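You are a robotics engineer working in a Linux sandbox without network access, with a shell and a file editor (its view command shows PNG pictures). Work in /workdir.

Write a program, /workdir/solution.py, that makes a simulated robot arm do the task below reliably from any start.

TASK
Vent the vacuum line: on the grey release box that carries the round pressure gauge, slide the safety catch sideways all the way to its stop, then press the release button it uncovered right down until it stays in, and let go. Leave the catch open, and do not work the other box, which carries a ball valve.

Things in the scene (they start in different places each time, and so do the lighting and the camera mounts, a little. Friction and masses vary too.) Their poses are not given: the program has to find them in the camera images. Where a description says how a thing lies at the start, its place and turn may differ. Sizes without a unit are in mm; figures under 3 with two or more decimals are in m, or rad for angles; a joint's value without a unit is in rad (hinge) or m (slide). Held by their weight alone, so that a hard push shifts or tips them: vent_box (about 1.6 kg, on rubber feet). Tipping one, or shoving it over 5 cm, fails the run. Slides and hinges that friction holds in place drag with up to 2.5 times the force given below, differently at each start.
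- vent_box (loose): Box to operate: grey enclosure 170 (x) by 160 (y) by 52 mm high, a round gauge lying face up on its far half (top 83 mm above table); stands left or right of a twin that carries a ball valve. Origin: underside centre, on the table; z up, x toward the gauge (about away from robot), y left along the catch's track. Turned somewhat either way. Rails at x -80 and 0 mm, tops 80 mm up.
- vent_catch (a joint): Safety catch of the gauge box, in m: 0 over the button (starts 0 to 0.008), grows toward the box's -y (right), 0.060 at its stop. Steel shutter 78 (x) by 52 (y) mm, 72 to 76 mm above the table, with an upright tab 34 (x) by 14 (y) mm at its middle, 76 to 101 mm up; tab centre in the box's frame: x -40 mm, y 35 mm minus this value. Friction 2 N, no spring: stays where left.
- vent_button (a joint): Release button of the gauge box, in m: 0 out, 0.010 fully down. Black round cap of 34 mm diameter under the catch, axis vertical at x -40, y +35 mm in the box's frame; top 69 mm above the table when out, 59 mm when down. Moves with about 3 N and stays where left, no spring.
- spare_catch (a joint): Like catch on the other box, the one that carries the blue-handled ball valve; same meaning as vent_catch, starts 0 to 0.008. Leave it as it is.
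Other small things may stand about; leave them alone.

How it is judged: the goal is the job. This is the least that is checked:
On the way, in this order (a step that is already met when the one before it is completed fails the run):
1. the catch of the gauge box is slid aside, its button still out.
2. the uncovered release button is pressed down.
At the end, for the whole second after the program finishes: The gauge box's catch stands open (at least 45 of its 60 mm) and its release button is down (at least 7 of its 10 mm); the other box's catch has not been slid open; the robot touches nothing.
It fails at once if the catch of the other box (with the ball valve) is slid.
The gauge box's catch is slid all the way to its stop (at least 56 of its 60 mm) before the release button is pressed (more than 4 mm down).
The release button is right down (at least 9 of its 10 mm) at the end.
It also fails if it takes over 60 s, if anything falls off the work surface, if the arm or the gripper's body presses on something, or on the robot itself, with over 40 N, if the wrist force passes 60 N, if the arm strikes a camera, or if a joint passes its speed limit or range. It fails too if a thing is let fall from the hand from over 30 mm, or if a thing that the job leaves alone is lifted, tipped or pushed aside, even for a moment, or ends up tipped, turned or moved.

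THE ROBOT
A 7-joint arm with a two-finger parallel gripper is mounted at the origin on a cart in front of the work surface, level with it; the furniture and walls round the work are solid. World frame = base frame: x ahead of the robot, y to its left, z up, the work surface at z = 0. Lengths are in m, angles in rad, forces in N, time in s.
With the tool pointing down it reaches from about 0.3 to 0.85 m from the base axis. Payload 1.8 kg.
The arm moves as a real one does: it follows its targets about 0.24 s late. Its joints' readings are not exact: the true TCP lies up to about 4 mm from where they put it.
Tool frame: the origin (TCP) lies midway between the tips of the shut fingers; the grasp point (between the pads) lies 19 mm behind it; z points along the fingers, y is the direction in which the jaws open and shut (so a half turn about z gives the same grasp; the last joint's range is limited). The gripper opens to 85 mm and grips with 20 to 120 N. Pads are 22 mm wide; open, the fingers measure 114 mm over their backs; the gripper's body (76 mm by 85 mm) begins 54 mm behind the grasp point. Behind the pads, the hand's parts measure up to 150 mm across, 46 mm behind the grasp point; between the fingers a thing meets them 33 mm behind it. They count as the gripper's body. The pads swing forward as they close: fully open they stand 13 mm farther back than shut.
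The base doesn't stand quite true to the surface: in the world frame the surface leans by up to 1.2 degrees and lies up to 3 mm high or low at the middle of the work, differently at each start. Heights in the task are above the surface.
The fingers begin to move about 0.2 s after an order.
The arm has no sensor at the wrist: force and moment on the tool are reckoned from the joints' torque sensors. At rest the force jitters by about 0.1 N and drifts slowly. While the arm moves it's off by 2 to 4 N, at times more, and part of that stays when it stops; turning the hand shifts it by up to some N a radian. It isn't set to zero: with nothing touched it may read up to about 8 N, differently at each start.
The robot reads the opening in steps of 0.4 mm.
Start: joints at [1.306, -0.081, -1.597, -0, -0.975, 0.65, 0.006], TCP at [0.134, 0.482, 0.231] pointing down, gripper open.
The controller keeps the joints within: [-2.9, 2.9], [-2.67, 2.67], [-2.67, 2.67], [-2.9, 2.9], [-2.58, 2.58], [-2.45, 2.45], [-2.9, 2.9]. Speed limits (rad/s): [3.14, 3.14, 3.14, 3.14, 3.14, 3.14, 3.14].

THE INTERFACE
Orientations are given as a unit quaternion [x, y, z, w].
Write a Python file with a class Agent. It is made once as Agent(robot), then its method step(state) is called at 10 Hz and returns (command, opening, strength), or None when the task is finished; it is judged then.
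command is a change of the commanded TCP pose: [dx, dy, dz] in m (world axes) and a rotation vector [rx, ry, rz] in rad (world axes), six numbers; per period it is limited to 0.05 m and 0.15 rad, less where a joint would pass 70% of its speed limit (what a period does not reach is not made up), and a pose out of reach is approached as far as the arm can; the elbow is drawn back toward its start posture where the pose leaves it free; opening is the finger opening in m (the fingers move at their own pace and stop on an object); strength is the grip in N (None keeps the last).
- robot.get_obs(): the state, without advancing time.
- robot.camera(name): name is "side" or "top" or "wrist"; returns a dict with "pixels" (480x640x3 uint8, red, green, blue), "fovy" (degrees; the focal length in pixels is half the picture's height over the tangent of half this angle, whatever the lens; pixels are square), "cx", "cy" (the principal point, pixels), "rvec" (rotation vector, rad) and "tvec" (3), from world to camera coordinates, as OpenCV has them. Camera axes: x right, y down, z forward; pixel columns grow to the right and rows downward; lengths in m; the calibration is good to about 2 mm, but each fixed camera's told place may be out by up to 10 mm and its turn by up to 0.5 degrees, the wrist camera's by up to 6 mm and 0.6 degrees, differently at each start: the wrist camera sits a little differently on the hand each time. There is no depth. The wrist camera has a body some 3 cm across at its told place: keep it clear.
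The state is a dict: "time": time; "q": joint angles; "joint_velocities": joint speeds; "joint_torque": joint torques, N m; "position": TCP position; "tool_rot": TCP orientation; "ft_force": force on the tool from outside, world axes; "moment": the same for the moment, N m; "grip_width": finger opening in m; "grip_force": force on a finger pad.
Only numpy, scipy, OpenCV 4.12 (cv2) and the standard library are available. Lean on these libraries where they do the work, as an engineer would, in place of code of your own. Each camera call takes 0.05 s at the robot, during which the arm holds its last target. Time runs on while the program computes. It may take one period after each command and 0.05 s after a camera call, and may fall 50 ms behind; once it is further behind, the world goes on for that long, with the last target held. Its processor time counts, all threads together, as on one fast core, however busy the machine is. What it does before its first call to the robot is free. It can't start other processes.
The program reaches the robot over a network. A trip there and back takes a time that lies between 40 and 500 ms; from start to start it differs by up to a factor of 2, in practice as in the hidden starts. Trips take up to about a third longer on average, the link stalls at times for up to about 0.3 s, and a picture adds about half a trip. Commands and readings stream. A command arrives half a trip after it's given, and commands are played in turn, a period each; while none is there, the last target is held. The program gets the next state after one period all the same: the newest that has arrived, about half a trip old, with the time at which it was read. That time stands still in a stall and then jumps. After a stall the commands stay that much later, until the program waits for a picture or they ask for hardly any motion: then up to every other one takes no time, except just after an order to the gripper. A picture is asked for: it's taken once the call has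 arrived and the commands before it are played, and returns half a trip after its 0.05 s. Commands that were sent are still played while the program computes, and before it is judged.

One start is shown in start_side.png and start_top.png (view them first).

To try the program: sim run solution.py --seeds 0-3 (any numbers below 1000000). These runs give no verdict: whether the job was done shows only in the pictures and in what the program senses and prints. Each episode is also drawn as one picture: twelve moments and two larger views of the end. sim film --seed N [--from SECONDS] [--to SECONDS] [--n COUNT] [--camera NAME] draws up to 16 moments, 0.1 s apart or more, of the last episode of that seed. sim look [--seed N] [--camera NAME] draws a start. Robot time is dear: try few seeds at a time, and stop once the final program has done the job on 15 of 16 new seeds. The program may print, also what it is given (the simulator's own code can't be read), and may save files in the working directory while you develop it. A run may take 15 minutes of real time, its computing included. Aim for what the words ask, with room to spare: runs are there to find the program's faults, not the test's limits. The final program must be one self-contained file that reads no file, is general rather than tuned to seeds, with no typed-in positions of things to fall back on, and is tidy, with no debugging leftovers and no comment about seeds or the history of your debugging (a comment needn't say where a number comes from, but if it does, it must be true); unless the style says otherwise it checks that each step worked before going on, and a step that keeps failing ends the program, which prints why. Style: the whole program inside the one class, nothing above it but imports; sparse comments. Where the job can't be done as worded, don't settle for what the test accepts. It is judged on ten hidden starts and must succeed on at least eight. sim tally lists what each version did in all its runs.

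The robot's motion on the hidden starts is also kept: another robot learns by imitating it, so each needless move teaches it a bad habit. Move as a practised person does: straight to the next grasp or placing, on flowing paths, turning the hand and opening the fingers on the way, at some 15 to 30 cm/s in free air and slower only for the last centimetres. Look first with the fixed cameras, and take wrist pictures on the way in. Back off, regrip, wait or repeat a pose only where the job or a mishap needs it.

View /workdir/start_side.png

View /workdir/start_top.png

```bash
cd /workdir; ls -la; sim --help; sim run --help; sim look --help; nproc
```

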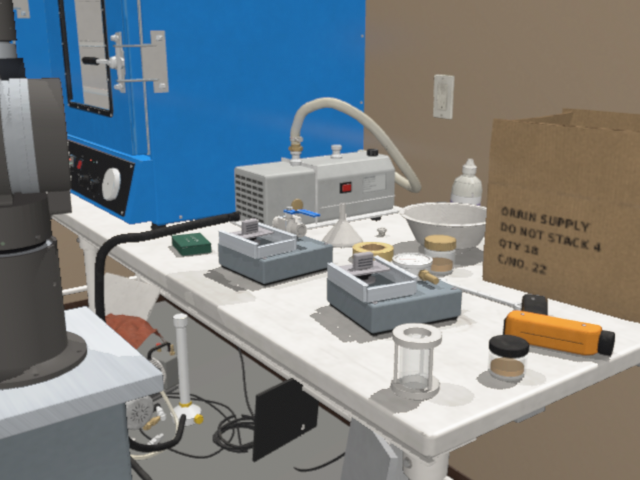

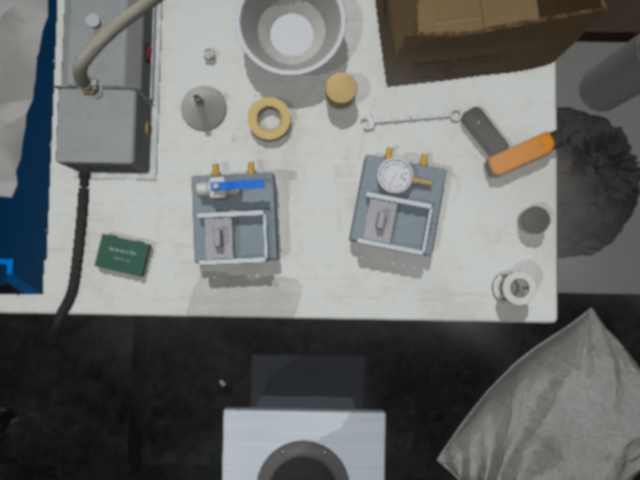

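```text
total 700
drwxr-xr-x  3 agent agent   4096 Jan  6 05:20 .
drwxr-xr-x 23 root  root    4096 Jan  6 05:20 ..
drwxr-xr-x  2 agent agent   4096 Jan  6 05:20 pics
-rw-r--r--  1 agent agent 336713 Jan  1  1970 start_side.png
-rw-r--r--  1 agent agent 360592 Jan  1  1970 start_top.png
usage: sim [-h] {run,look,film,tally} ...

positional arguments:
  {run,look,film,tally}

options:
  -h, --help            show this help message and exit
usage: sim run [-h] [--seeds SEEDS] [--film] program

positional arguments:
  program

options:
  -h, --help     show this help message and exit
  --seeds SEEDS
  --film
usage: sim look [-h] [--seed SEED] [--camera CAMERA]

options:
  -h, --help       show this help message and exit
  --seed SEED
  --camera CAMERA
4
```

```bash
cd /workdir; for s in 1 2 3 4 5 6; do sim look --seed $s --camera top; done; sim look --seed 1 --camera wrist; sim look --seed 1; ls pics; python3 -c "import cv2,scipy,sys;print(cv2.__version__,scipy.__version__,sys.version)"; sim tally
```

```text
picture: /workdir/pics/look_1.png
picture: /workdir/pics/look_2.png
picture: /workdir/pics/look_3.png
picture: /workdir/pics/look_4.png
picture: /workdir/pics/look_5.png
picture: /workdir/pics/look_6.png
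picture: /workdir/pics/look_7.png
picture: /workdir/pics/look_8.png
look_1.png
look_2.png
look_3.png
look_4.png
look_5.png
look_6.png
look_7.png
look_8.png
4.12.0 1.16.1 3.13.15 (main, Aug  5 2026, 12:25:43) [GCC 15.3.0]
no runs yet
```

```bash
cd /workdir; python3 -c "
import cv2,numpy as np
I=[cv2.imread(f'pics/look_{i}.png') for i in range(1,9)]
print([i.shape for i in I])
cv2.imwrite('m.png',np.vstack([np.hstack(I[0:2]),np.hstack(I[2:4]),np.hstack(I[4:6])]))
"
```

View /workdir/m.png

View /workdir/pics/look_7.png

View /workdir/pics/look_8.png

```text
[(480, 640, 3), (480, 640, 3), (480, 640, 3), (480, 640, 3), (480, 640, 3), (480, 640, 3), (480, 640, 3), (480, 640, 3)]
```

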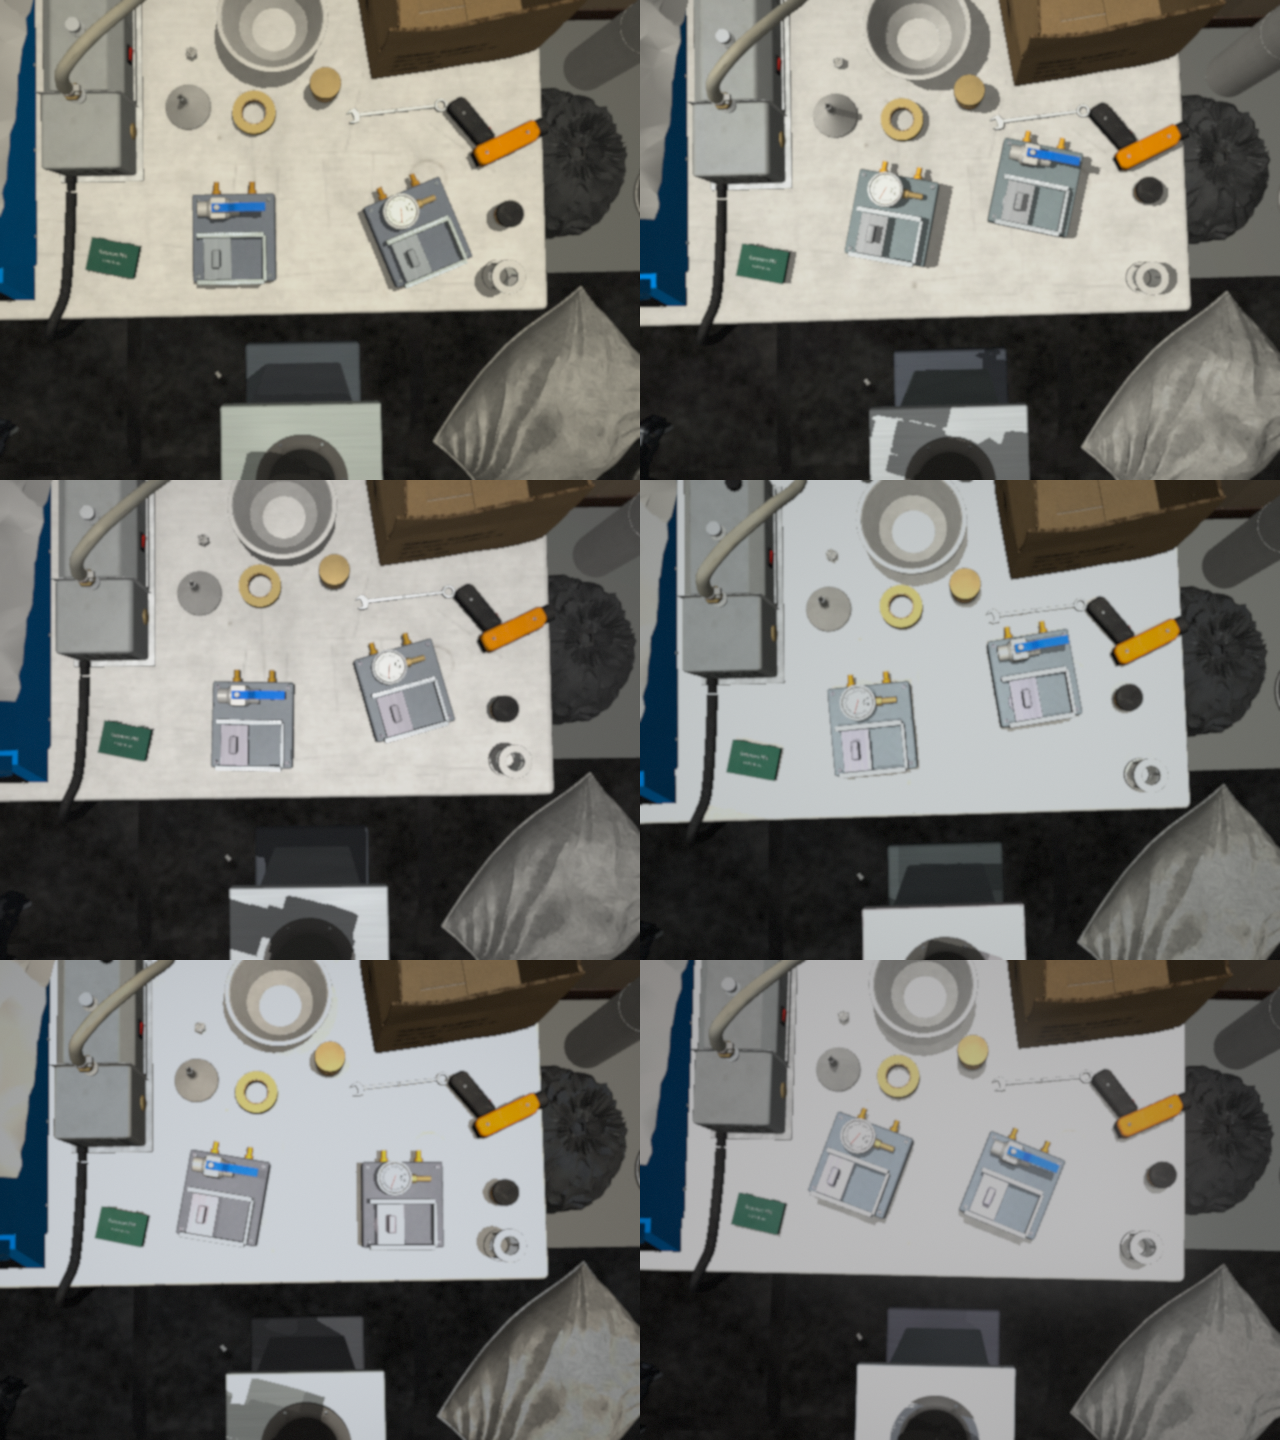

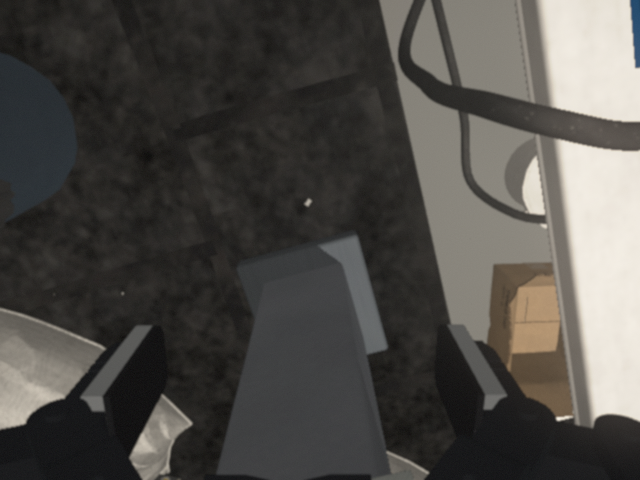

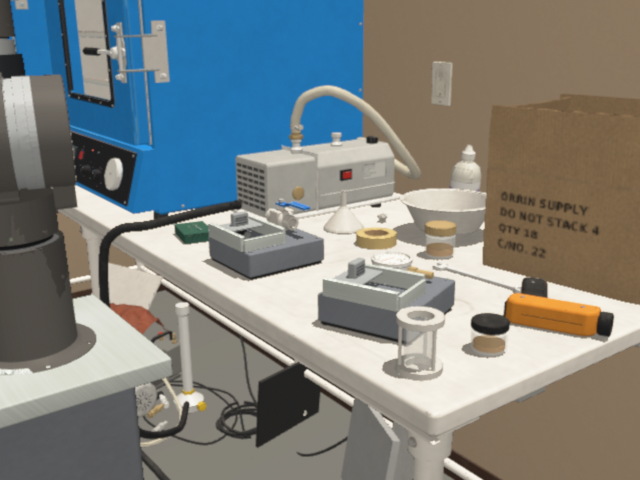

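```bash
cd /workdir; mkdir -p data; cat > probe.py <<'E'
import pickle,glob,numpy as np
class Agent:
    def __init__(s,robot):
        s.r=robot
    def step(s,st):
        d={n:s.r.camera(n) for n in('top','side','wrist')}
        d['st']=st; d['st2']=s.r.get_obs()
        n=len(glob.glob('/workdir/data/p*.pkl'))
        pickle.dump(d,open(f'/workdir/data/p{n}.pkl','wb'))
        print(n,st,d['st2']['time'])
        for k in('top','side','wrist'): print(k,{a:b for a,b in d[k].items() if a!='pixels'})
E
sim run probe.py --seeds 1-2; ls data; sim tally
```

```text
seed 1: ran (2.48 s)
  peaks (forces smoothed over 0.04 s; joint_speed as a share of its limit): {'wrist_N': 0.14, 'joint_speed': 0.0}
  printed:
    0 {'time': 0.0, 'q': array([ 1.30629690e+00, -7.55936624e-02, -1.59726511e+00,  1.37076229e-03,
           -9.77435931e-01,  6.50559317e-01,  6.19951522e-03]), 'joint_velocities': array([-0.00078079,  0.00015467,  0.00341812,  0.00241143,  0.00053419,
            0.00242208,  0.00054435]), 'joint_torque': array([ 2.20952474e-02, -3.43827875e+01,  4.86964789e+01, -1.58104340e+00,
            3.64701077e+00, -8.26101581e-01, -1.56767425e-01]), 'position': array([0.13271533, 0.48044204, 0.22820357]), 'tool_rot': array([ 0.79602562,  0.60524908, -0.00361606,  0.00192092]), 'ft_force': array([-0.15867036, -4.00436792, -1.16642097]), 'moment': array([-0.18064452,  0.04417866, -0.16344694]), 'grip_force': 0.0, 'grip_width': 0.085555} 1.0583
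    top {'fovy': 38.39714006759366, 'cx': 311.92660970686234, 'cy': 230.00373539804875, 'rvec': array([ 2.19559724, -2.23786155,  0.02100185]), 'tvec': array([-0.00799692,  0.4905406 ,  1.3736104 ])}
    side {'fovy': 36.54918514952994, 'cx': 321.9373558594087, 'cy': 249.1542529320368, 'rvec': array([ 1.809885  , -0.61464106,  0.41146832]), 'tvec': array([-0.43429732,  0.14544344,  1.07017347])}
    wrist {'fovy': 54.88084783801042, 'cx': 320.2440928625841, 'cy': 232.93497498980568, 'rvec': array([-2.80635411,  0.38202576,  0.06153564]), 'tvec': array([-0.00174824,  0.4347553 ,  0.53009527])}
seed 2: ran (2.48 s)
  peaks (forces smoothed over 0.04 s; joint_speed as a share of its limit): {'wrist_N': 0.95, 'joint_speed': 0.01}
  printed:
    1 {'time': 0.0, 'q': array([ 1.30613886e+00, -7.56584509e-02, -1.60895781e+00,  1.29474998e-03,
           -9.77177733e-01,  6.50302914e-01,  6.20094641e-03]), 'joint_velocities': array([-0.00016117,  0.0203858 , -0.031205  ,  0.00317124, -0.01085522,
            0.00769313,  0.00014545]), 'joint_torque': array([ 9.98864988e-02, -3.66309289e+01,  3.91198886e+01, -2.14268557e+00,
            2.49354821e+00,  7.07552138e-02, -2.56718812e-02]), 'position': array([0.13160505, 0.47591688, 0.22216912]), 'tool_rot': array([ 0.79604734,  0.60515798, -0.0079958 ,  0.00534051]), 'ft_force': array([-0.2013241 , -0.34007686, -4.13619148]), 'moment': array([ 0.12823551,  0.29461761, -0.03353846]), 'grip_force': 0.0, 'grip_width': 0.085555} 1.0667
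    top {'fovy': 38.39714006759366, 'cx': 311.92660970686234, 'cy': 230.00373539804875, 'rvec': array([ 2.14944191, -2.21621019,  0.04270214]), 'tvec': array([-4.39462293e-04,  5.14363697e-01,  1.38502194e+00])}
    side {'fovy': 36.54918514952994, 'cx': 321.9373558594087, 'cy': 249.1542529320368, 'rvec': array([ 1.75175111, -0.58457777,  0.41797059]), 'tvec': array([-0.42635396,  0.17597181,  1.0637946 ])}
    wrist {'fovy': 54.88084783801042, 'cx': 320.2440928625841, 'cy': 232.93497498980568, 'rvec': array([-2.79504909,  0.38080679,  0.06334088]), 'tvec': array([-0.00185573,  0.4279621 ,  0.52729852])}
2 run
p0.pkl
p1.pkl
version 1, probe.py: 2 runs, on seeds 1-2; peak wrist force 1 N, highest fall 0 mm, largest shift of a thing to be left alone 0 mm
The program as it stands hasn't run.
```

```bash
cd /workdir; python3 -c "
import pickle,cv2,numpy as np
from scipy.spatial.transform import Rotation as R
np.set_printoptions(precision=4,suppress=True)
for n in (0,1):
  d=pickle.load(open(f'data/p{n}.pkl','rb'))
  for k in('top','side','wrist'):
    c=d[k];Rc=R.from_rotvec(c['rvec']).as_matrix();C=-Rc.T@c['tvec'];print(k,C,Rc[2])
  s=d['st2'];Rt=R.from_quat(s['tool_rot']).as_matrix()
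  print(Rt,s['position']);print('cam in tool',Rt.T@(C-s['position']));print(Rt.T@Rc.T)
I=[cv2.imread(f'pics/look_{i}.png') for i in range(1,7)]
o=[cv2.resize(i[120:310,160:490],None,fx=3,fy=3,interpolation=cv2.INTER_CUBIC) for i in I]
cv2.imwrite('m.png',np.vstack([np.hstack(o[0:2]),np.hstack(o[2:4]),np.hstack(o[4:6])]))
"
```

View /workdir/m.png

```text
top [ 0.471  -0.0104  1.3804] [ 0.014  -0.005  -0.9999]
side [-0.2199 -1.0447  0.464 ] [ 0.5593  0.7672 -0.3141]
wrist [0.1562 0.5548 0.3712] [-0.083  -0.2952 -0.9518]
[[ 0.2672  0.9636 -0.0034]
 [ 0.9636 -0.2673 -0.0073]
 [-0.0079 -0.0014 -1.    ]] [0.1327 0.4805 0.2283]
cam in tool [ 0.0767  0.0026 -0.1435]
[[-0.0002 -0.9542 -0.2991]
 [ 1.     -0.0003  0.0002]
 [-0.0003 -0.2991  0.9542]]
top [ 0.433  -0.0409  1.412 ] [ 0.0579  0.0177 -0.9982]
side [-0.2228 -1.0539  0.4291] [ 0.5618  0.7877 -0.2529]
wrist [0.1555 0.5517 0.3641] [-0.0858 -0.3057 -0.9482]
[[ 0.2674  0.9636 -0.0064]
 [ 0.9634 -0.2675 -0.0186]
 [-0.0197 -0.0012 -0.9998]] [0.1315 0.4758 0.222 ]
cam in tool [ 0.0768  0.0026 -0.1437]
[[-0.0002 -0.9543 -0.2988]
 [ 1.     -0.0003  0.0003]
 [-0.0003 -0.2988  0.9543]]
```

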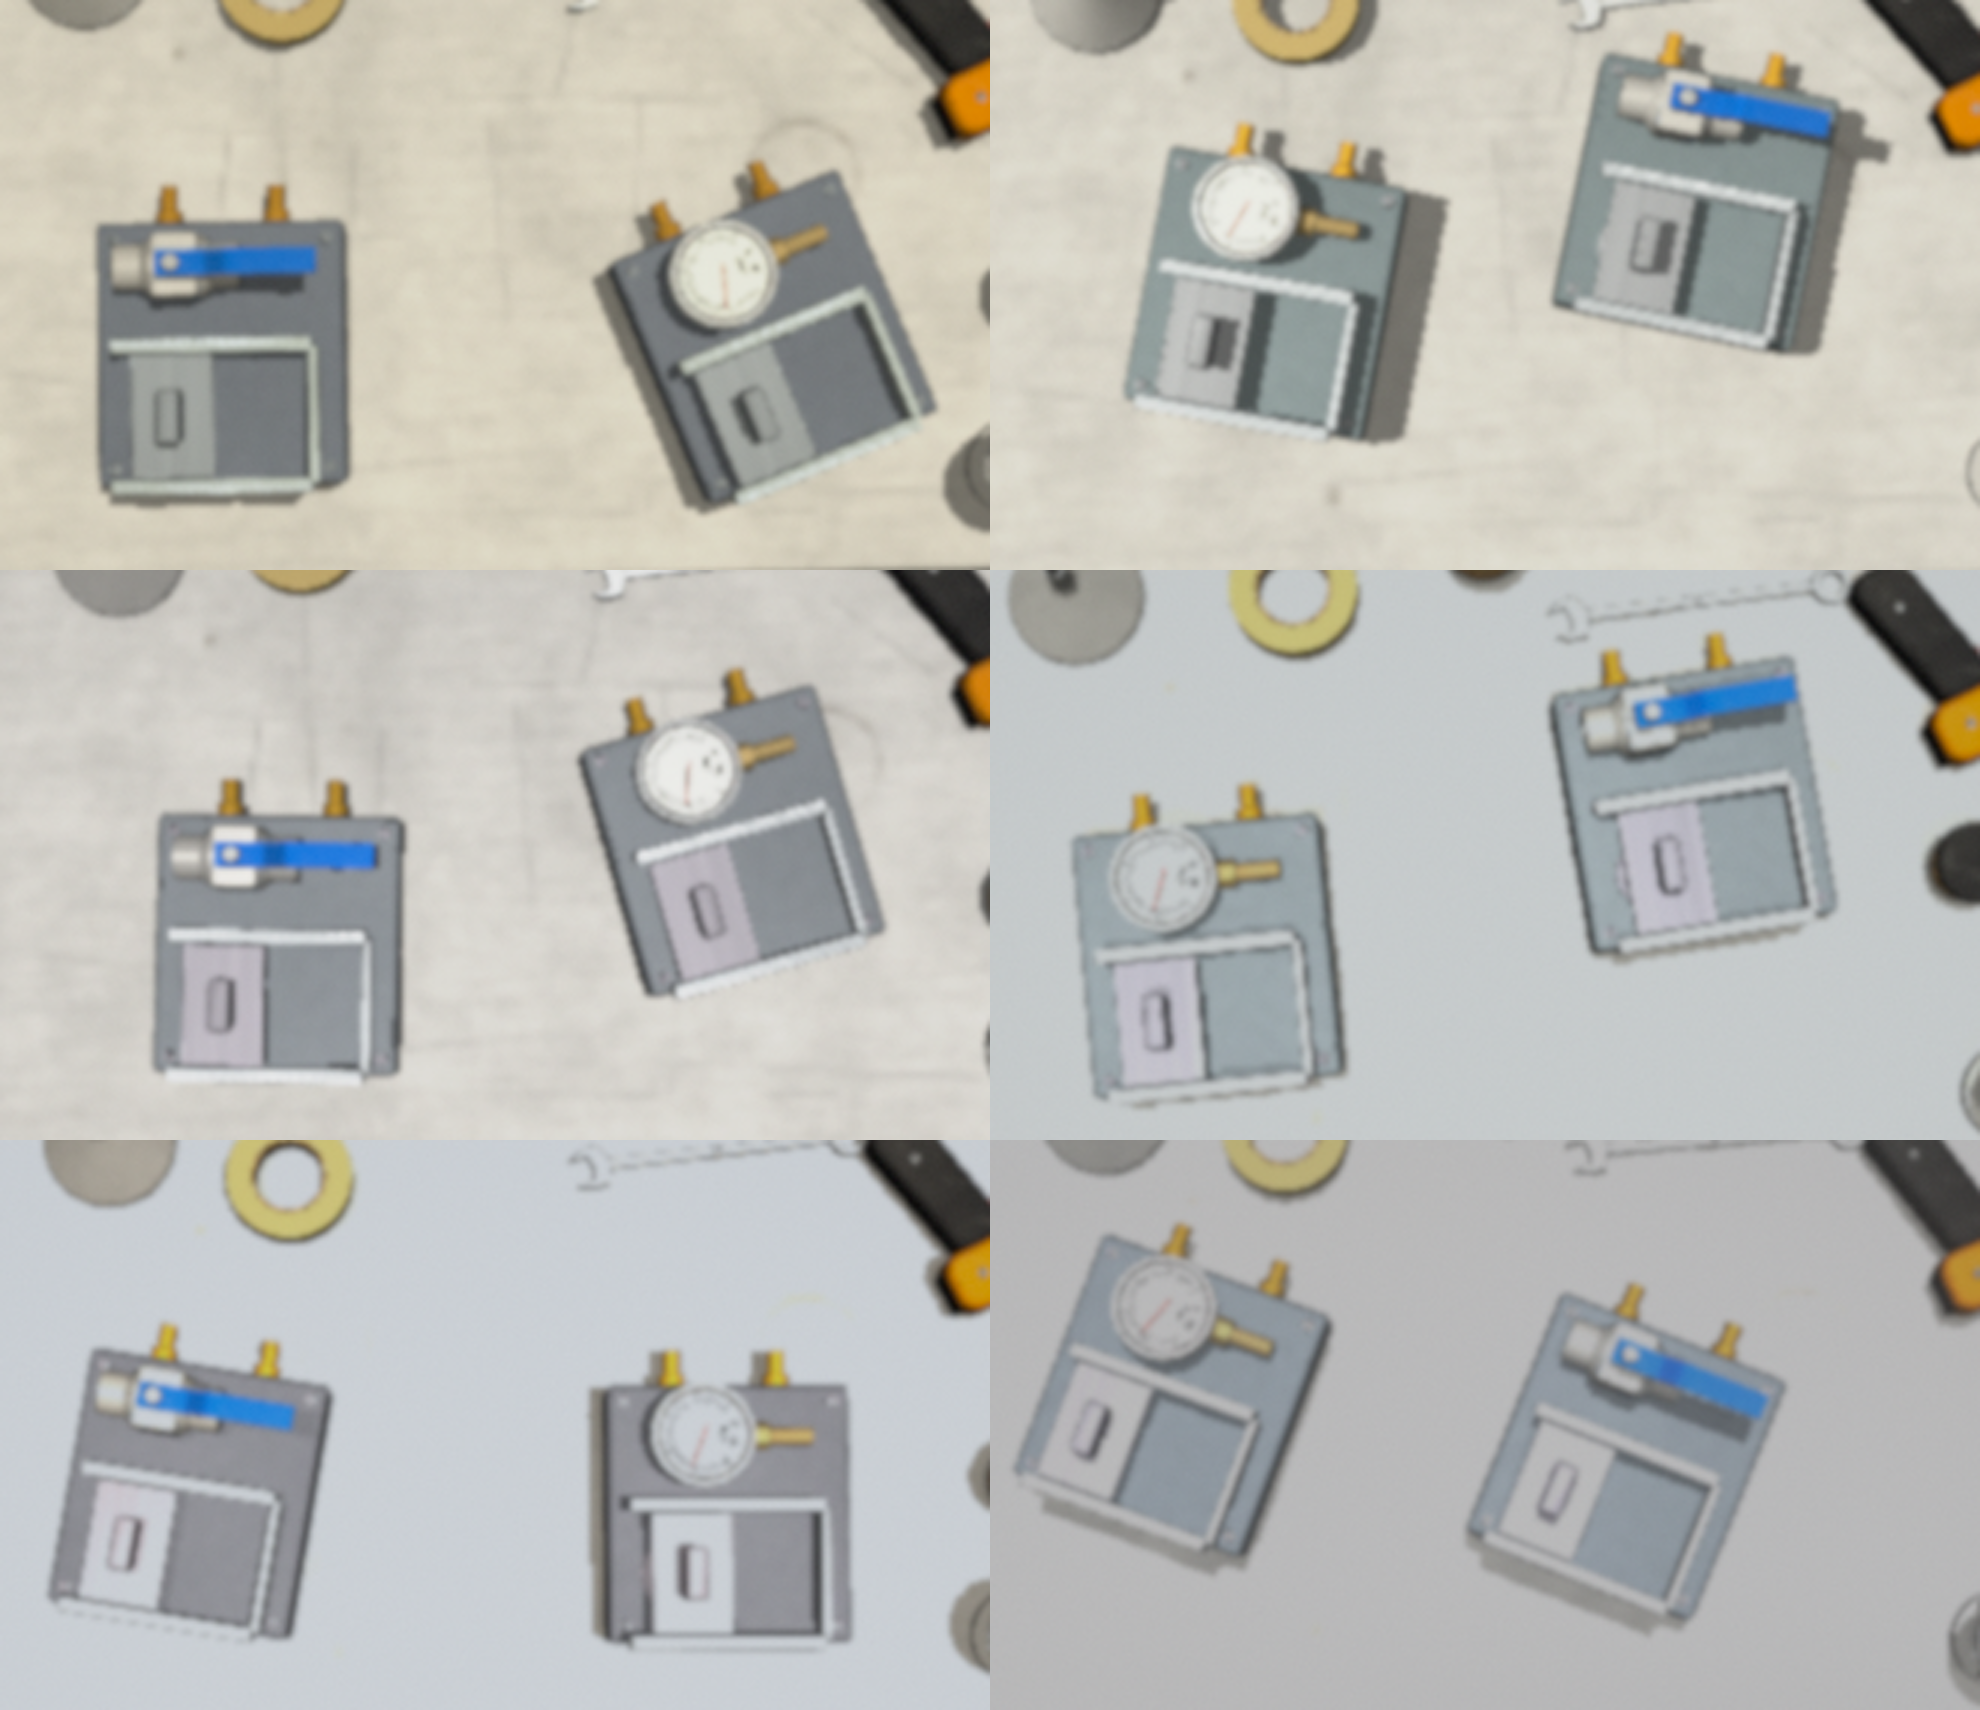

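```bash
cd /workdir; for s in $(seq 7 30); do sim look --seed $s --camera top >/dev/null; done; ls pics | wc -l
cat > rect.py <<'E'
import pickle,cv2,numpy as np
def K(c):
    f=240/np.tan(np.radians(c['fovy'])/2);return np.array([[f,0,c['cx']],[0,f,c['cy']],[0,0,1]])
def rect(c,x,y,yaw,z,res,n):
    R=cv2.Rodrigues(np.array(c['rvec']))[0];ex=np.array([np.cos(yaw),np.sin(yaw),0]);ey=np.array([-np.sin(yaw),np.cos(yaw),0])
    o=np.array([x,y,z])+(ex+ey)*res*n/2
    H=K(c)@np.c_[R@-ey*res,R@-ex*res,R@o+c['tvec']]
    return cv2.warpPerspective(c['pixels'],H,(n,n),flags=cv2.INTER_CUBIC|cv2.WARP_INVERSE_MAP)
if __name__=='__main__':
    d=pickle.load(open('data/p0.pkl','rb'))
    im=rect(d['top'],.5,0,0,.08,.0005,1400)[400:1100]
    cv2.imwrite('m.png',im[...,::-1])
E
python3 rect.py
```

View /workdir/m.png

```text
32
```

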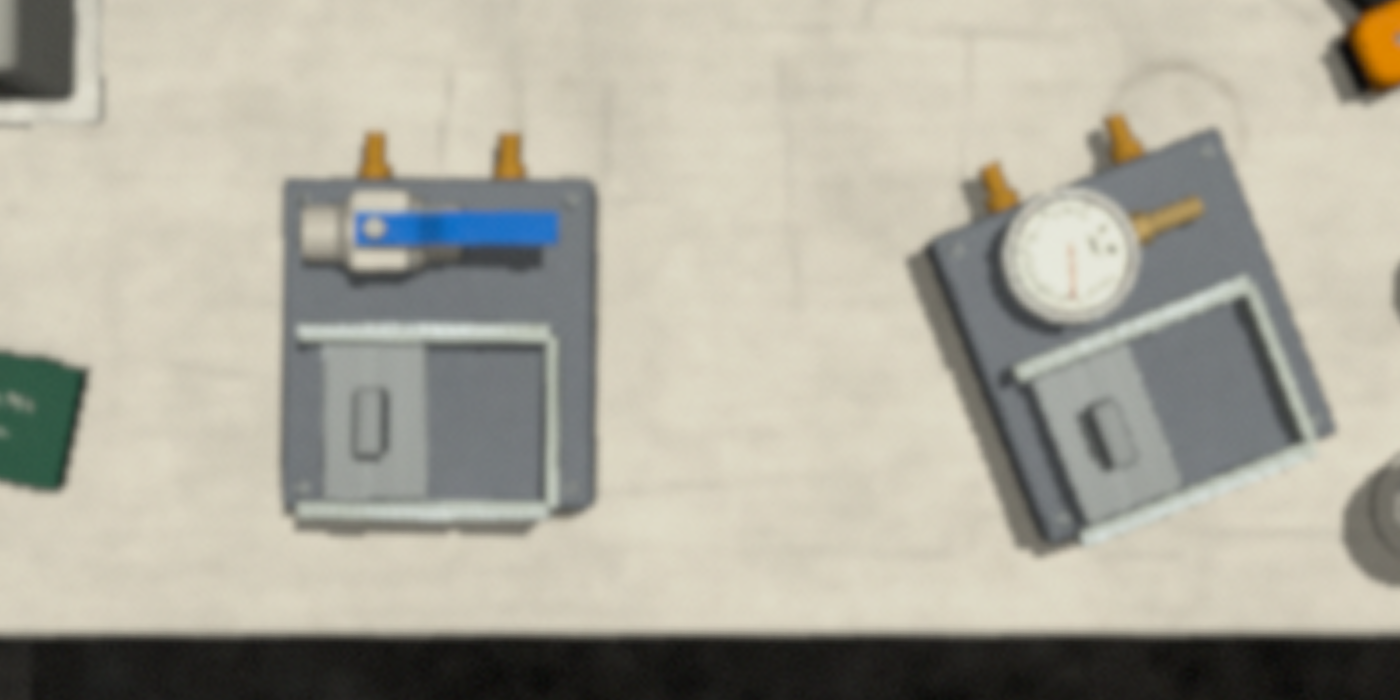

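```bash
cd /workdir; cat > det.py <<'E'
import pickle,cv2,numpy as np,time
from rect import K
RES=.0025
def plan(c,x0,y0,shape,z):
    R=cv2.Rodrigues(np.array(c['rvec']))[0]
    H=K(c)@np.c_[R[:,0]*RES,R[:,1]*RES,R@[x0,y0,z]+c['tvec']]
    return cv2.warpPerspective(c['pixels'],H,shape,flags=cv2.INTER_LINEAR|cv2.WARP_INVERSE_MAP)
def band(g):
    return cv2.GaussianBlur(g,(0,0),.7)-cv2.GaussianBlur(g,(0,0),3)
def templates():
    n=45;u=np.arange(-n*2.5,n*2.5+.1,.5);x,y=np.meshgrid(u,u)
    t=np.full(x.shape,.9,np.float32)
    def r(a,b,c,d,v): t[(x>a)&(x<b)&(y>c)&(y<d)]=v
    r(-85,85,-79,79,.45);r(-81,1,5,57,.7);r(-89,-81,-57,70,.9);r(1,9,-57,70,.9);r(-85,5,-58,-52,.9)
    r(30,68,-20,70,.6)
    t=cv2.resize(cv2.GaussianBlur(t,(0,0),2),(2*n+1,)*2,interpolation=cv2.INTER_AREA)
    t=band(t)
    return [(a,cv2.warpAffine(t,cv2.getRotationMatrix2D((n,n),-a,1),t.shape)) for a in range(-48,49,3)]
T=templates()
def find(c):
    x0,y0=.2,-.55
    im=plan(c,x0,y0,(280,440),.08)
    g=band(np.log(im.astype(np.float32).mean(2)+20))
    S=np.array([cv2.matchTemplate(g,t,cv2.TM_CCORR_NORMED) for a,t in T])
    out=[]
    for k in range(3):
        a,j,i=np.unravel_index(S.argmax(),S.shape)
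        out.append((x0+(i+45)*RES,y0+(j+45)*RES,np.radians(T[a][0]),S[a,j,i]))
        S[:,max(j-50,0):j+50,max(i-50,0):i+50]=0
    res=[]
    for x,y,a,s in out:
        def patch(bx,by):
            X,Y=np.meshgrid(bx/1000,by/1000)
            return cv2.remap(im,((x+X*np.cos(a)-Y*np.sin(a)-x0)/RES).astype('f4'),((y+X*np.sin(a)+Y*np.cos(a)-y0)/RES).astype('f4'),cv2.INTER_LINEAR).astype(float)
        p=patch(np.arange(20,90,2.),np.arange(-80,70,2.))
        blue=(p[...,2]-p[...,0]>.4*p[...,2]+10).sum()*4
        dial=np.median(patch(np.arange(30,66,2.),np.arange(4,40,2.)).min(2))/np.median(patch(np.arange(-65,-15,2.),np.arange(-40,-10,2.)).min(2))
        res.append((x,y,a,s,blue,dial))
    return np.array(res)
if __name__=='__main__':
    np.set_printoptions(precision=2,suppress=True,linewidth=200)
    c=pickle.load(open('data/p0.pkl','rb'))['top']
    ims=[]
    for i in [*range(1,7),*range(9,33)]:
        c['pixels']=cv2.imread(f'pics/look_{i}.png')[...,::-1].copy();t=time.process_time()
        r=find(c);print(i,r[0],r[1],r[2,3].round(2),round(time.process_time()-t,3))
        ims.append(c['pixels'][110:320,150:500,::-1])
    cv2.imwrite('m.png',np.vstack([np.hstack(ims[i:i+5]) for i in range(0,30,5)]))
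E
python3 det.py
```

View /workdir/m.png

```text
1 [   0.48    0.13    0.      0.62 1472.      0.84] [ 0.48 -0.21  0.37  0.34  0.    1.79] 0.32 0.104
2 [ 0.52  0.09 -0.21  0.41  0.    1.56] [   0.57   -0.18   -0.21    0.35 1524.      0.92] 0.31 0.059
3 [   0.47    0.09   -0.05    0.58 1384.      0.91] [ 0.53 -0.19  0.26  0.53  0.    1.65] 0.32 0.055
4 [0.46 0.13 0.05 0.45 0.   1.24] [ 0.74 -0.21  0.1   0.33  0.    0.13] 0.31 0.059
5 [   0.48    0.15   -0.21    0.58 1340.      0.89] [ 0.46 -0.18 -0.05  0.34  0.    1.36] 0.3 0.059
6 [ 0.54  0.15 -0.37  0.35  0.    1.27] [ 0.75 -0.23  0.05  0.33  0.    0.2 ] 0.32 0.059
9 [   0.51    0.18    0.26    0.51 1560.      0.76] [ 0.49 -0.13 -0.16  0.46  0.    1.44] 0.32 0.056
10 [0.43 0.15 0.05 0.51 0.   1.34] [   0.43   -0.2    -0.21    0.38 1444.      1.03] 0.31 0.057
11 [ 0.47 -0.12  0.1   0.48  0.    1.5 ] [   0.51    0.15    0.16    0.43 1424.      0.64] 0.31 0.06
12 [ 0.54  0.16 -0.47  0.67  0.    1.67] [   0.44   -0.13    0.05    0.36 1384.      1.16] 0.31 0.06
13 [ 0.46  0.12 -0.1   0.6   0.    1.84] [   0.53   -0.15    0.      0.47 1492.      0.9 ] 0.32 0.06
14 [   0.45    0.1    -0.21    0.49 1396.      0.85] [ 0.74 -0.22  0.05  0.32  0.    0.13] 0.31 0.06
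15 [   0.54    0.06   -0.26    0.65 1340.      0.86] [ 0.5  -0.24 -0.1   0.41  0.    1.61] 0.33 0.06
16 [   0.53    0.12   -0.05    0.7  1444.      0.93] [ 0.45 -0.16  0.05  0.39  0.    1.54] 0.31 0.056
17 [ 0.51  0.08 -0.42  0.68  0.    1.4 ] [ 0.58  0.35 -0.05  0.32  0.    0.73] 0.3 0.058
18 [   0.49    0.18    0.26    0.36 1468.      0.67] [ 0.5  -0.15 -0.1   0.32  0.    1.38] 0.3 0.056
19 [0.52 0.09 0.21 0.49 0.   1.41] [   0.55   -0.2     0.42    0.35 1328.      0.98] 0.33 0.058
20 [ 0.45 -0.21 -0.31  0.56  0.    1.75] [   0.41    0.11    0.      0.46 1448.      0.99] 0.31 0.059
21 [   0.46    0.15    0.1     0.63 1256.      0.95] [ 0.48 -0.17 -0.16  0.39  0.    1.66] 0.31 0.058
22 [   0.54    0.13    0.16    0.54 1408.      1.05] [ 0.49 -0.2  -0.1   0.4   0.    1.62] 0.33 0.059
23 [ 0.42  0.08 -0.1   0.44  0.    1.55] [ 0.73 -0.22  0.05  0.32  0.    0.21] 0.31 0.059
24 [   0.49    0.01   -0.1     0.48 1408.      0.8 ] [ 0.42 -0.23 -0.21  0.39  0.    1.3 ] 0.33 0.059
25 [ 0.55  0.11 -0.52  0.61  0.    2.55] [   0.48   -0.18   -0.42    0.52 1468.      1.57] 0.31 0.06
26 [ 0.51 -0.21 -0.42  0.38  0.    1.31] [ 0.77 -0.24  0.05  0.33  0.    0.1 ] 0.31 0.059
27 [   0.48   -0.12    0.16    0.45 1260.      0.95] [ 0.52  0.17 -0.21  0.41  0.    1.82] 0.33 0.06
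28 [ 0.55  0.05 -0.21  0.64  0.    1.66] [   0.48   -0.23   -0.52    0.4  1508.      1.08] 0.32 0.059
29 [   0.54    0.08   -0.31    0.45 1476.      0.79] [ 0.76 -0.21  0.05  0.32  0.    0.13] 0.31 0.059
30 [ 0.52  0.11 -0.16  0.58  0.    1.67] [0.57 0.38 0.   0.32 0.   0.72] 0.3 0.059
31 [ 0.51  0.18 -0.47  0.57  0.    1.79] [   0.42   -0.15   -0.31    0.47 1428.      1.06] 0.31 0.056
32 [0.44 0.11 0.26 0.35 0.   1.71] [ 0.59  0.34 -0.05  0.34  0.    0.73] 0.34 0.056
```

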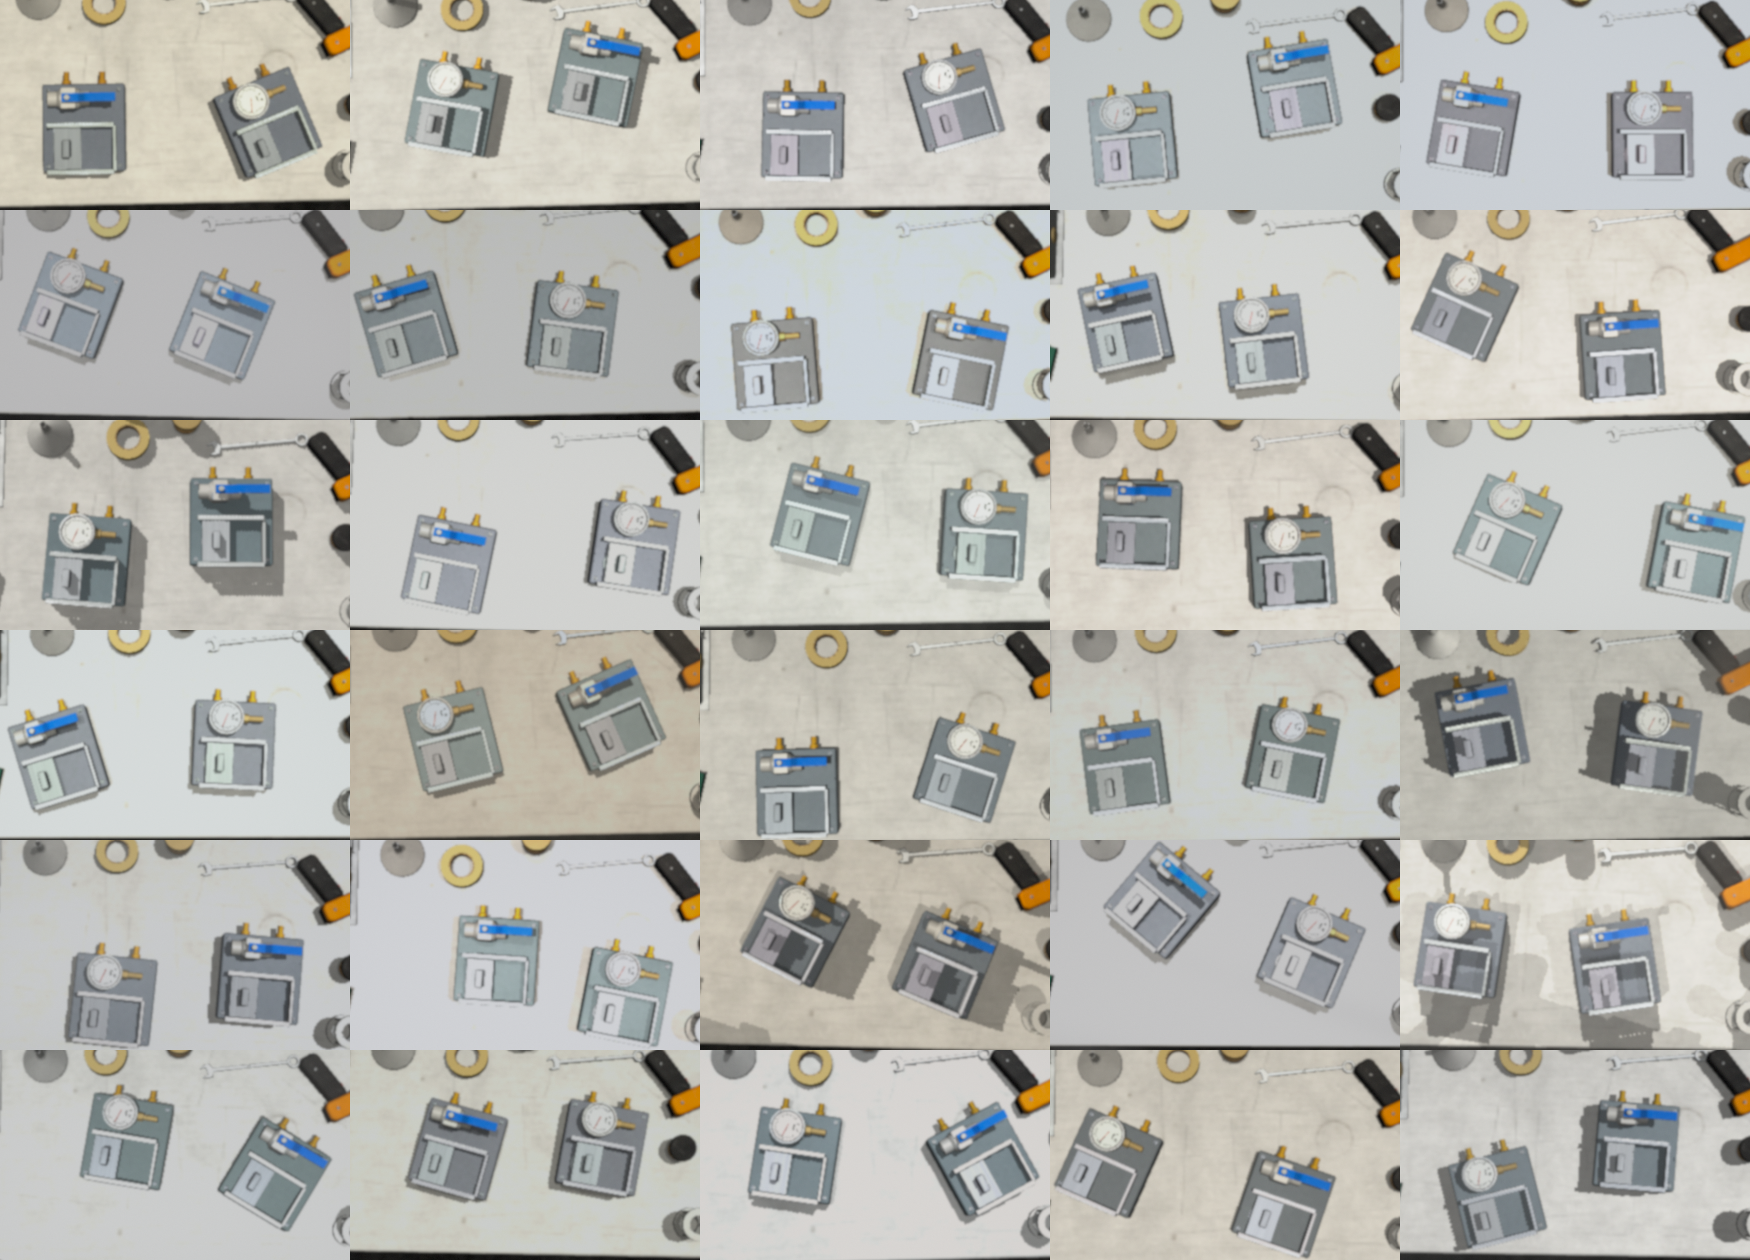

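```bash
cd /workdir; cat > det.py <<'E'
import pickle,cv2,numpy as np,time
from rect import K
RES=.002
def plan(c,x0,y0,shape,z):
    R=cv2.Rodrigues(np.array(c['rvec']))[0]
    H=K(c)@np.c_[R[:,0]*RES,R[:,1]*RES,R@[x0,y0,z]+c['tvec']]
    return cv2.warpPerspective(c['pixels'],H,shape,flags=cv2.INTER_LINEAR|cv2.WARP_INVERSE_MAP)
def model():
    P=[]
    for y in np.arange(-50,68,4):
        P+=[(9,y,-1,0),(1,y,1,0),(-81,y,-1,0),(-89,y,1,0)]
    for x in np.arange(-78,0,3):
        P+=[(x,-52,0,-1),(x,-58,0,1)]
    for a in np.arange(0,6.28,.1):
        P+=[(48+34*np.cos(a),22+34*np.sin(a),-np.cos(a),-np.sin(a))]
    return np.array(P,float)
M=model()
def find(c):
    x0,y0=.2,-.55;n=58
    im=plan(c,x0,y0,(330,550),.08)
    g=np.log(im.astype(np.float32).mean(2)+20)
    gx,gy=cv2.Sobel(g,-1,1,0)/8,cv2.Sobel(g,-1,0,1)/8
    m=np.hypot(gx,gy)+.015;gx/=m;gy/=m
    A=np.radians(np.arange(-51,52,3));S=[]
    for a in A:
        R=np.array([[np.cos(a),-np.sin(a)],[np.sin(a),np.cos(a)]])
        p=np.rint(M[:,:2]@R.T/1000/RES).astype(int)+n;N=M[:,2:]@R.T
        t=np.zeros((2*n+1,2*n+1,2),'f4');np.add.at(t,(p[:,1],p[:,0]),N/len(M))
        S.append(cv2.matchTemplate(np.dstack([gx,gy]),t,cv2.TM_CCORR))
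    S=np.array(S)
    out=[]
    for k in range(3):
        a,j,i=np.unravel_index(S.argmax(),S.shape)
        out.append((x0+(i+n)*RES,y0+(j+n)*RES,A[a],S[a,j,i]))
        S[:,max(j-50,0):j+50,max(i-50,0):i+50]=0
    res=[]
    for x,y,a,s in out:
        def patch(bx,by):
            X,Y=np.meshgrid(bx/1000,by/1000)
            return cv2.remap(im,((x+X*np.cos(a)-Y*np.sin(a)-x0)/RES).astype('f4'),((y+X*np.sin(a)+Y*np.cos(a)-y0)/RES).astype('f4'),cv2.INTER_LINEAR).astype(float)
        p=patch(np.arange(20,90,2.),np.arange(-80,70,2.))
        blue=(p[...,2]-p[...,0]>.4*p[...,2]+10).sum()*4
        res.append((x,y,a,s,blue))
    return np.array(res)
if __name__=='__main__':
    np.set_printoptions(precision=2,suppress=True,linewidth=200)
    c=pickle.load(open('data/p0.pkl','rb'))['top']
    for i in [*range(1,7),*range(9,33)]:
        c['pixels']=cv2.imread(f'pics/look_{i}.png')[...,::-1].copy();t=time.process_time()
        r=find(c);print(i,r[0],r[1],r[2,3].round(2),round(time.process_time()-t,3))
E
python3 det.py
```

```text
1 [ 0.48 -0.22  0.37  0.77  0.  ] [   0.48    0.13    0.      0.61 1480.  ] 0.36 0.376
2 [ 0.52  0.1  -0.21  0.79  0.  ] [   0.57   -0.18   -0.21    0.52 1528.  ] 0.38 0.343
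3 [ 0.53 -0.2   0.26  0.73  0.  ] [   0.47    0.09   -0.05    0.57 1400.  ] 0.37 0.324
4 [0.46 0.14 0.1  0.71 0.  ] [   0.55   -0.18    0.16    0.58 1564.  ] 0.29 0.308
5 [ 0.46 -0.19  0.    0.71  0.  ] [   0.48    0.15   -0.21    0.42 1336.  ] 0.31 0.307
6 [ 0.54  0.16 -0.37  0.75  0.  ] [   0.5    -0.14   -0.42    0.5  1288.  ] 0.3 0.305
9 [ 0.49 -0.14 -0.16  0.75  0.  ] [   0.51    0.18    0.26    0.56 1584.  ] 0.35 0.321
10 [0.43 0.15 0.1  0.69 0.  ] [   0.43   -0.21   -0.21    0.48 1432.  ] 0.3 0.309
11 [ 0.47 -0.12  0.1   0.82  0.  ] [   0.51    0.15    0.21    0.54 1372.  ] 0.31 0.316
12 [ 0.54  0.17 -0.42  0.71  0.  ] [   0.44   -0.14    0.      0.47 1344.  ] 0.34 0.315
13 [ 0.46  0.13 -0.1   0.85  0.  ] [   0.53   -0.15    0.      0.62 1556.  ] 0.4 0.316
14 [ 0.48 -0.26 -0.16  0.62  0.  ] [   0.45    0.1    -0.21    0.42 1328.  ] 0.31 0.312
15 [ 0.5  -0.26 -0.05  0.78  0.  ] [   0.54    0.06   -0.26    0.59 1364.  ] 0.35 0.311
16 [ 0.45 -0.18  0.05  0.76  0.  ] [   0.53    0.12   -0.05    0.59 1480.  ] 0.33 0.305
17 [ 0.51  0.08 -0.42  0.76  0.  ] [   0.46   -0.28   -0.21    0.52 1452.  ] 0.34 0.32
18 [ 0.5  -0.16 -0.05  0.79  0.  ] [   0.49    0.18    0.31    0.55 1492.  ] 0.32 0.317
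19 [0.52 0.09 0.26 0.76 0.  ] [   0.56   -0.21    0.42    0.57 1308.  ] 0.39 0.3
20 [ 0.45 -0.22 -0.31  0.75  0.  ] [   0.41    0.11    0.      0.66 1416.  ] 0.37 0.316
21 [ 0.48 -0.18 -0.21  0.69  0.  ] [   0.47    0.15    0.1     0.49 1232.  ] 0.34 0.322
22 [ 0.49 -0.2  -0.16  0.84  0.  ] [   0.54    0.13    0.16    0.67 1372.  ] 0.33 0.341
23 [ 0.42  0.08 -0.1   0.76  0.  ] [   0.45   -0.21   -0.1     0.54 1452.  ] 0.3 0.349
24 [ 0.42 -0.24 -0.21  0.63  0.  ] [   0.49    0.01   -0.05    0.42 1356.  ] 0.31 0.346
25 [ 0.55  0.11 -0.47  0.87  0.  ] [   0.48   -0.18   -0.42    0.6  1456.  ] 0.37 0.331
26 [ 0.5  -0.21 -0.42  0.77  0.  ] [   0.61    0.07   -0.73    0.6  1400.  ] 0.32 0.333
27 [ 0.52  0.18 -0.16  0.88  0.  ] [   0.48   -0.12    0.1     0.64 1280.  ] 0.36 0.357
28 [ 0.55  0.05 -0.16  0.7   0.  ] [   0.48   -0.24   -0.58    0.5  1448.  ] 0.33 0.364
29 [ 0.53 -0.2  -0.21  0.79  0.  ] [   0.53    0.08   -0.31    0.55 1448.  ] 0.33 0.351
30 [ 0.52  0.11 -0.16  0.84  0.  ] [   0.51   -0.25    0.47    0.56 1528.  ] 0.35 0.342
31 [ 0.51  0.18 -0.42  0.8   0.  ] [   0.42   -0.16   -0.37    0.54 1432.  ] 0.36 0.349
32 [0.44 0.11 0.26 0.64 0.  ] [   0.54   -0.16   -0.1     0.58 1476.  ] 0.29 0.357
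```

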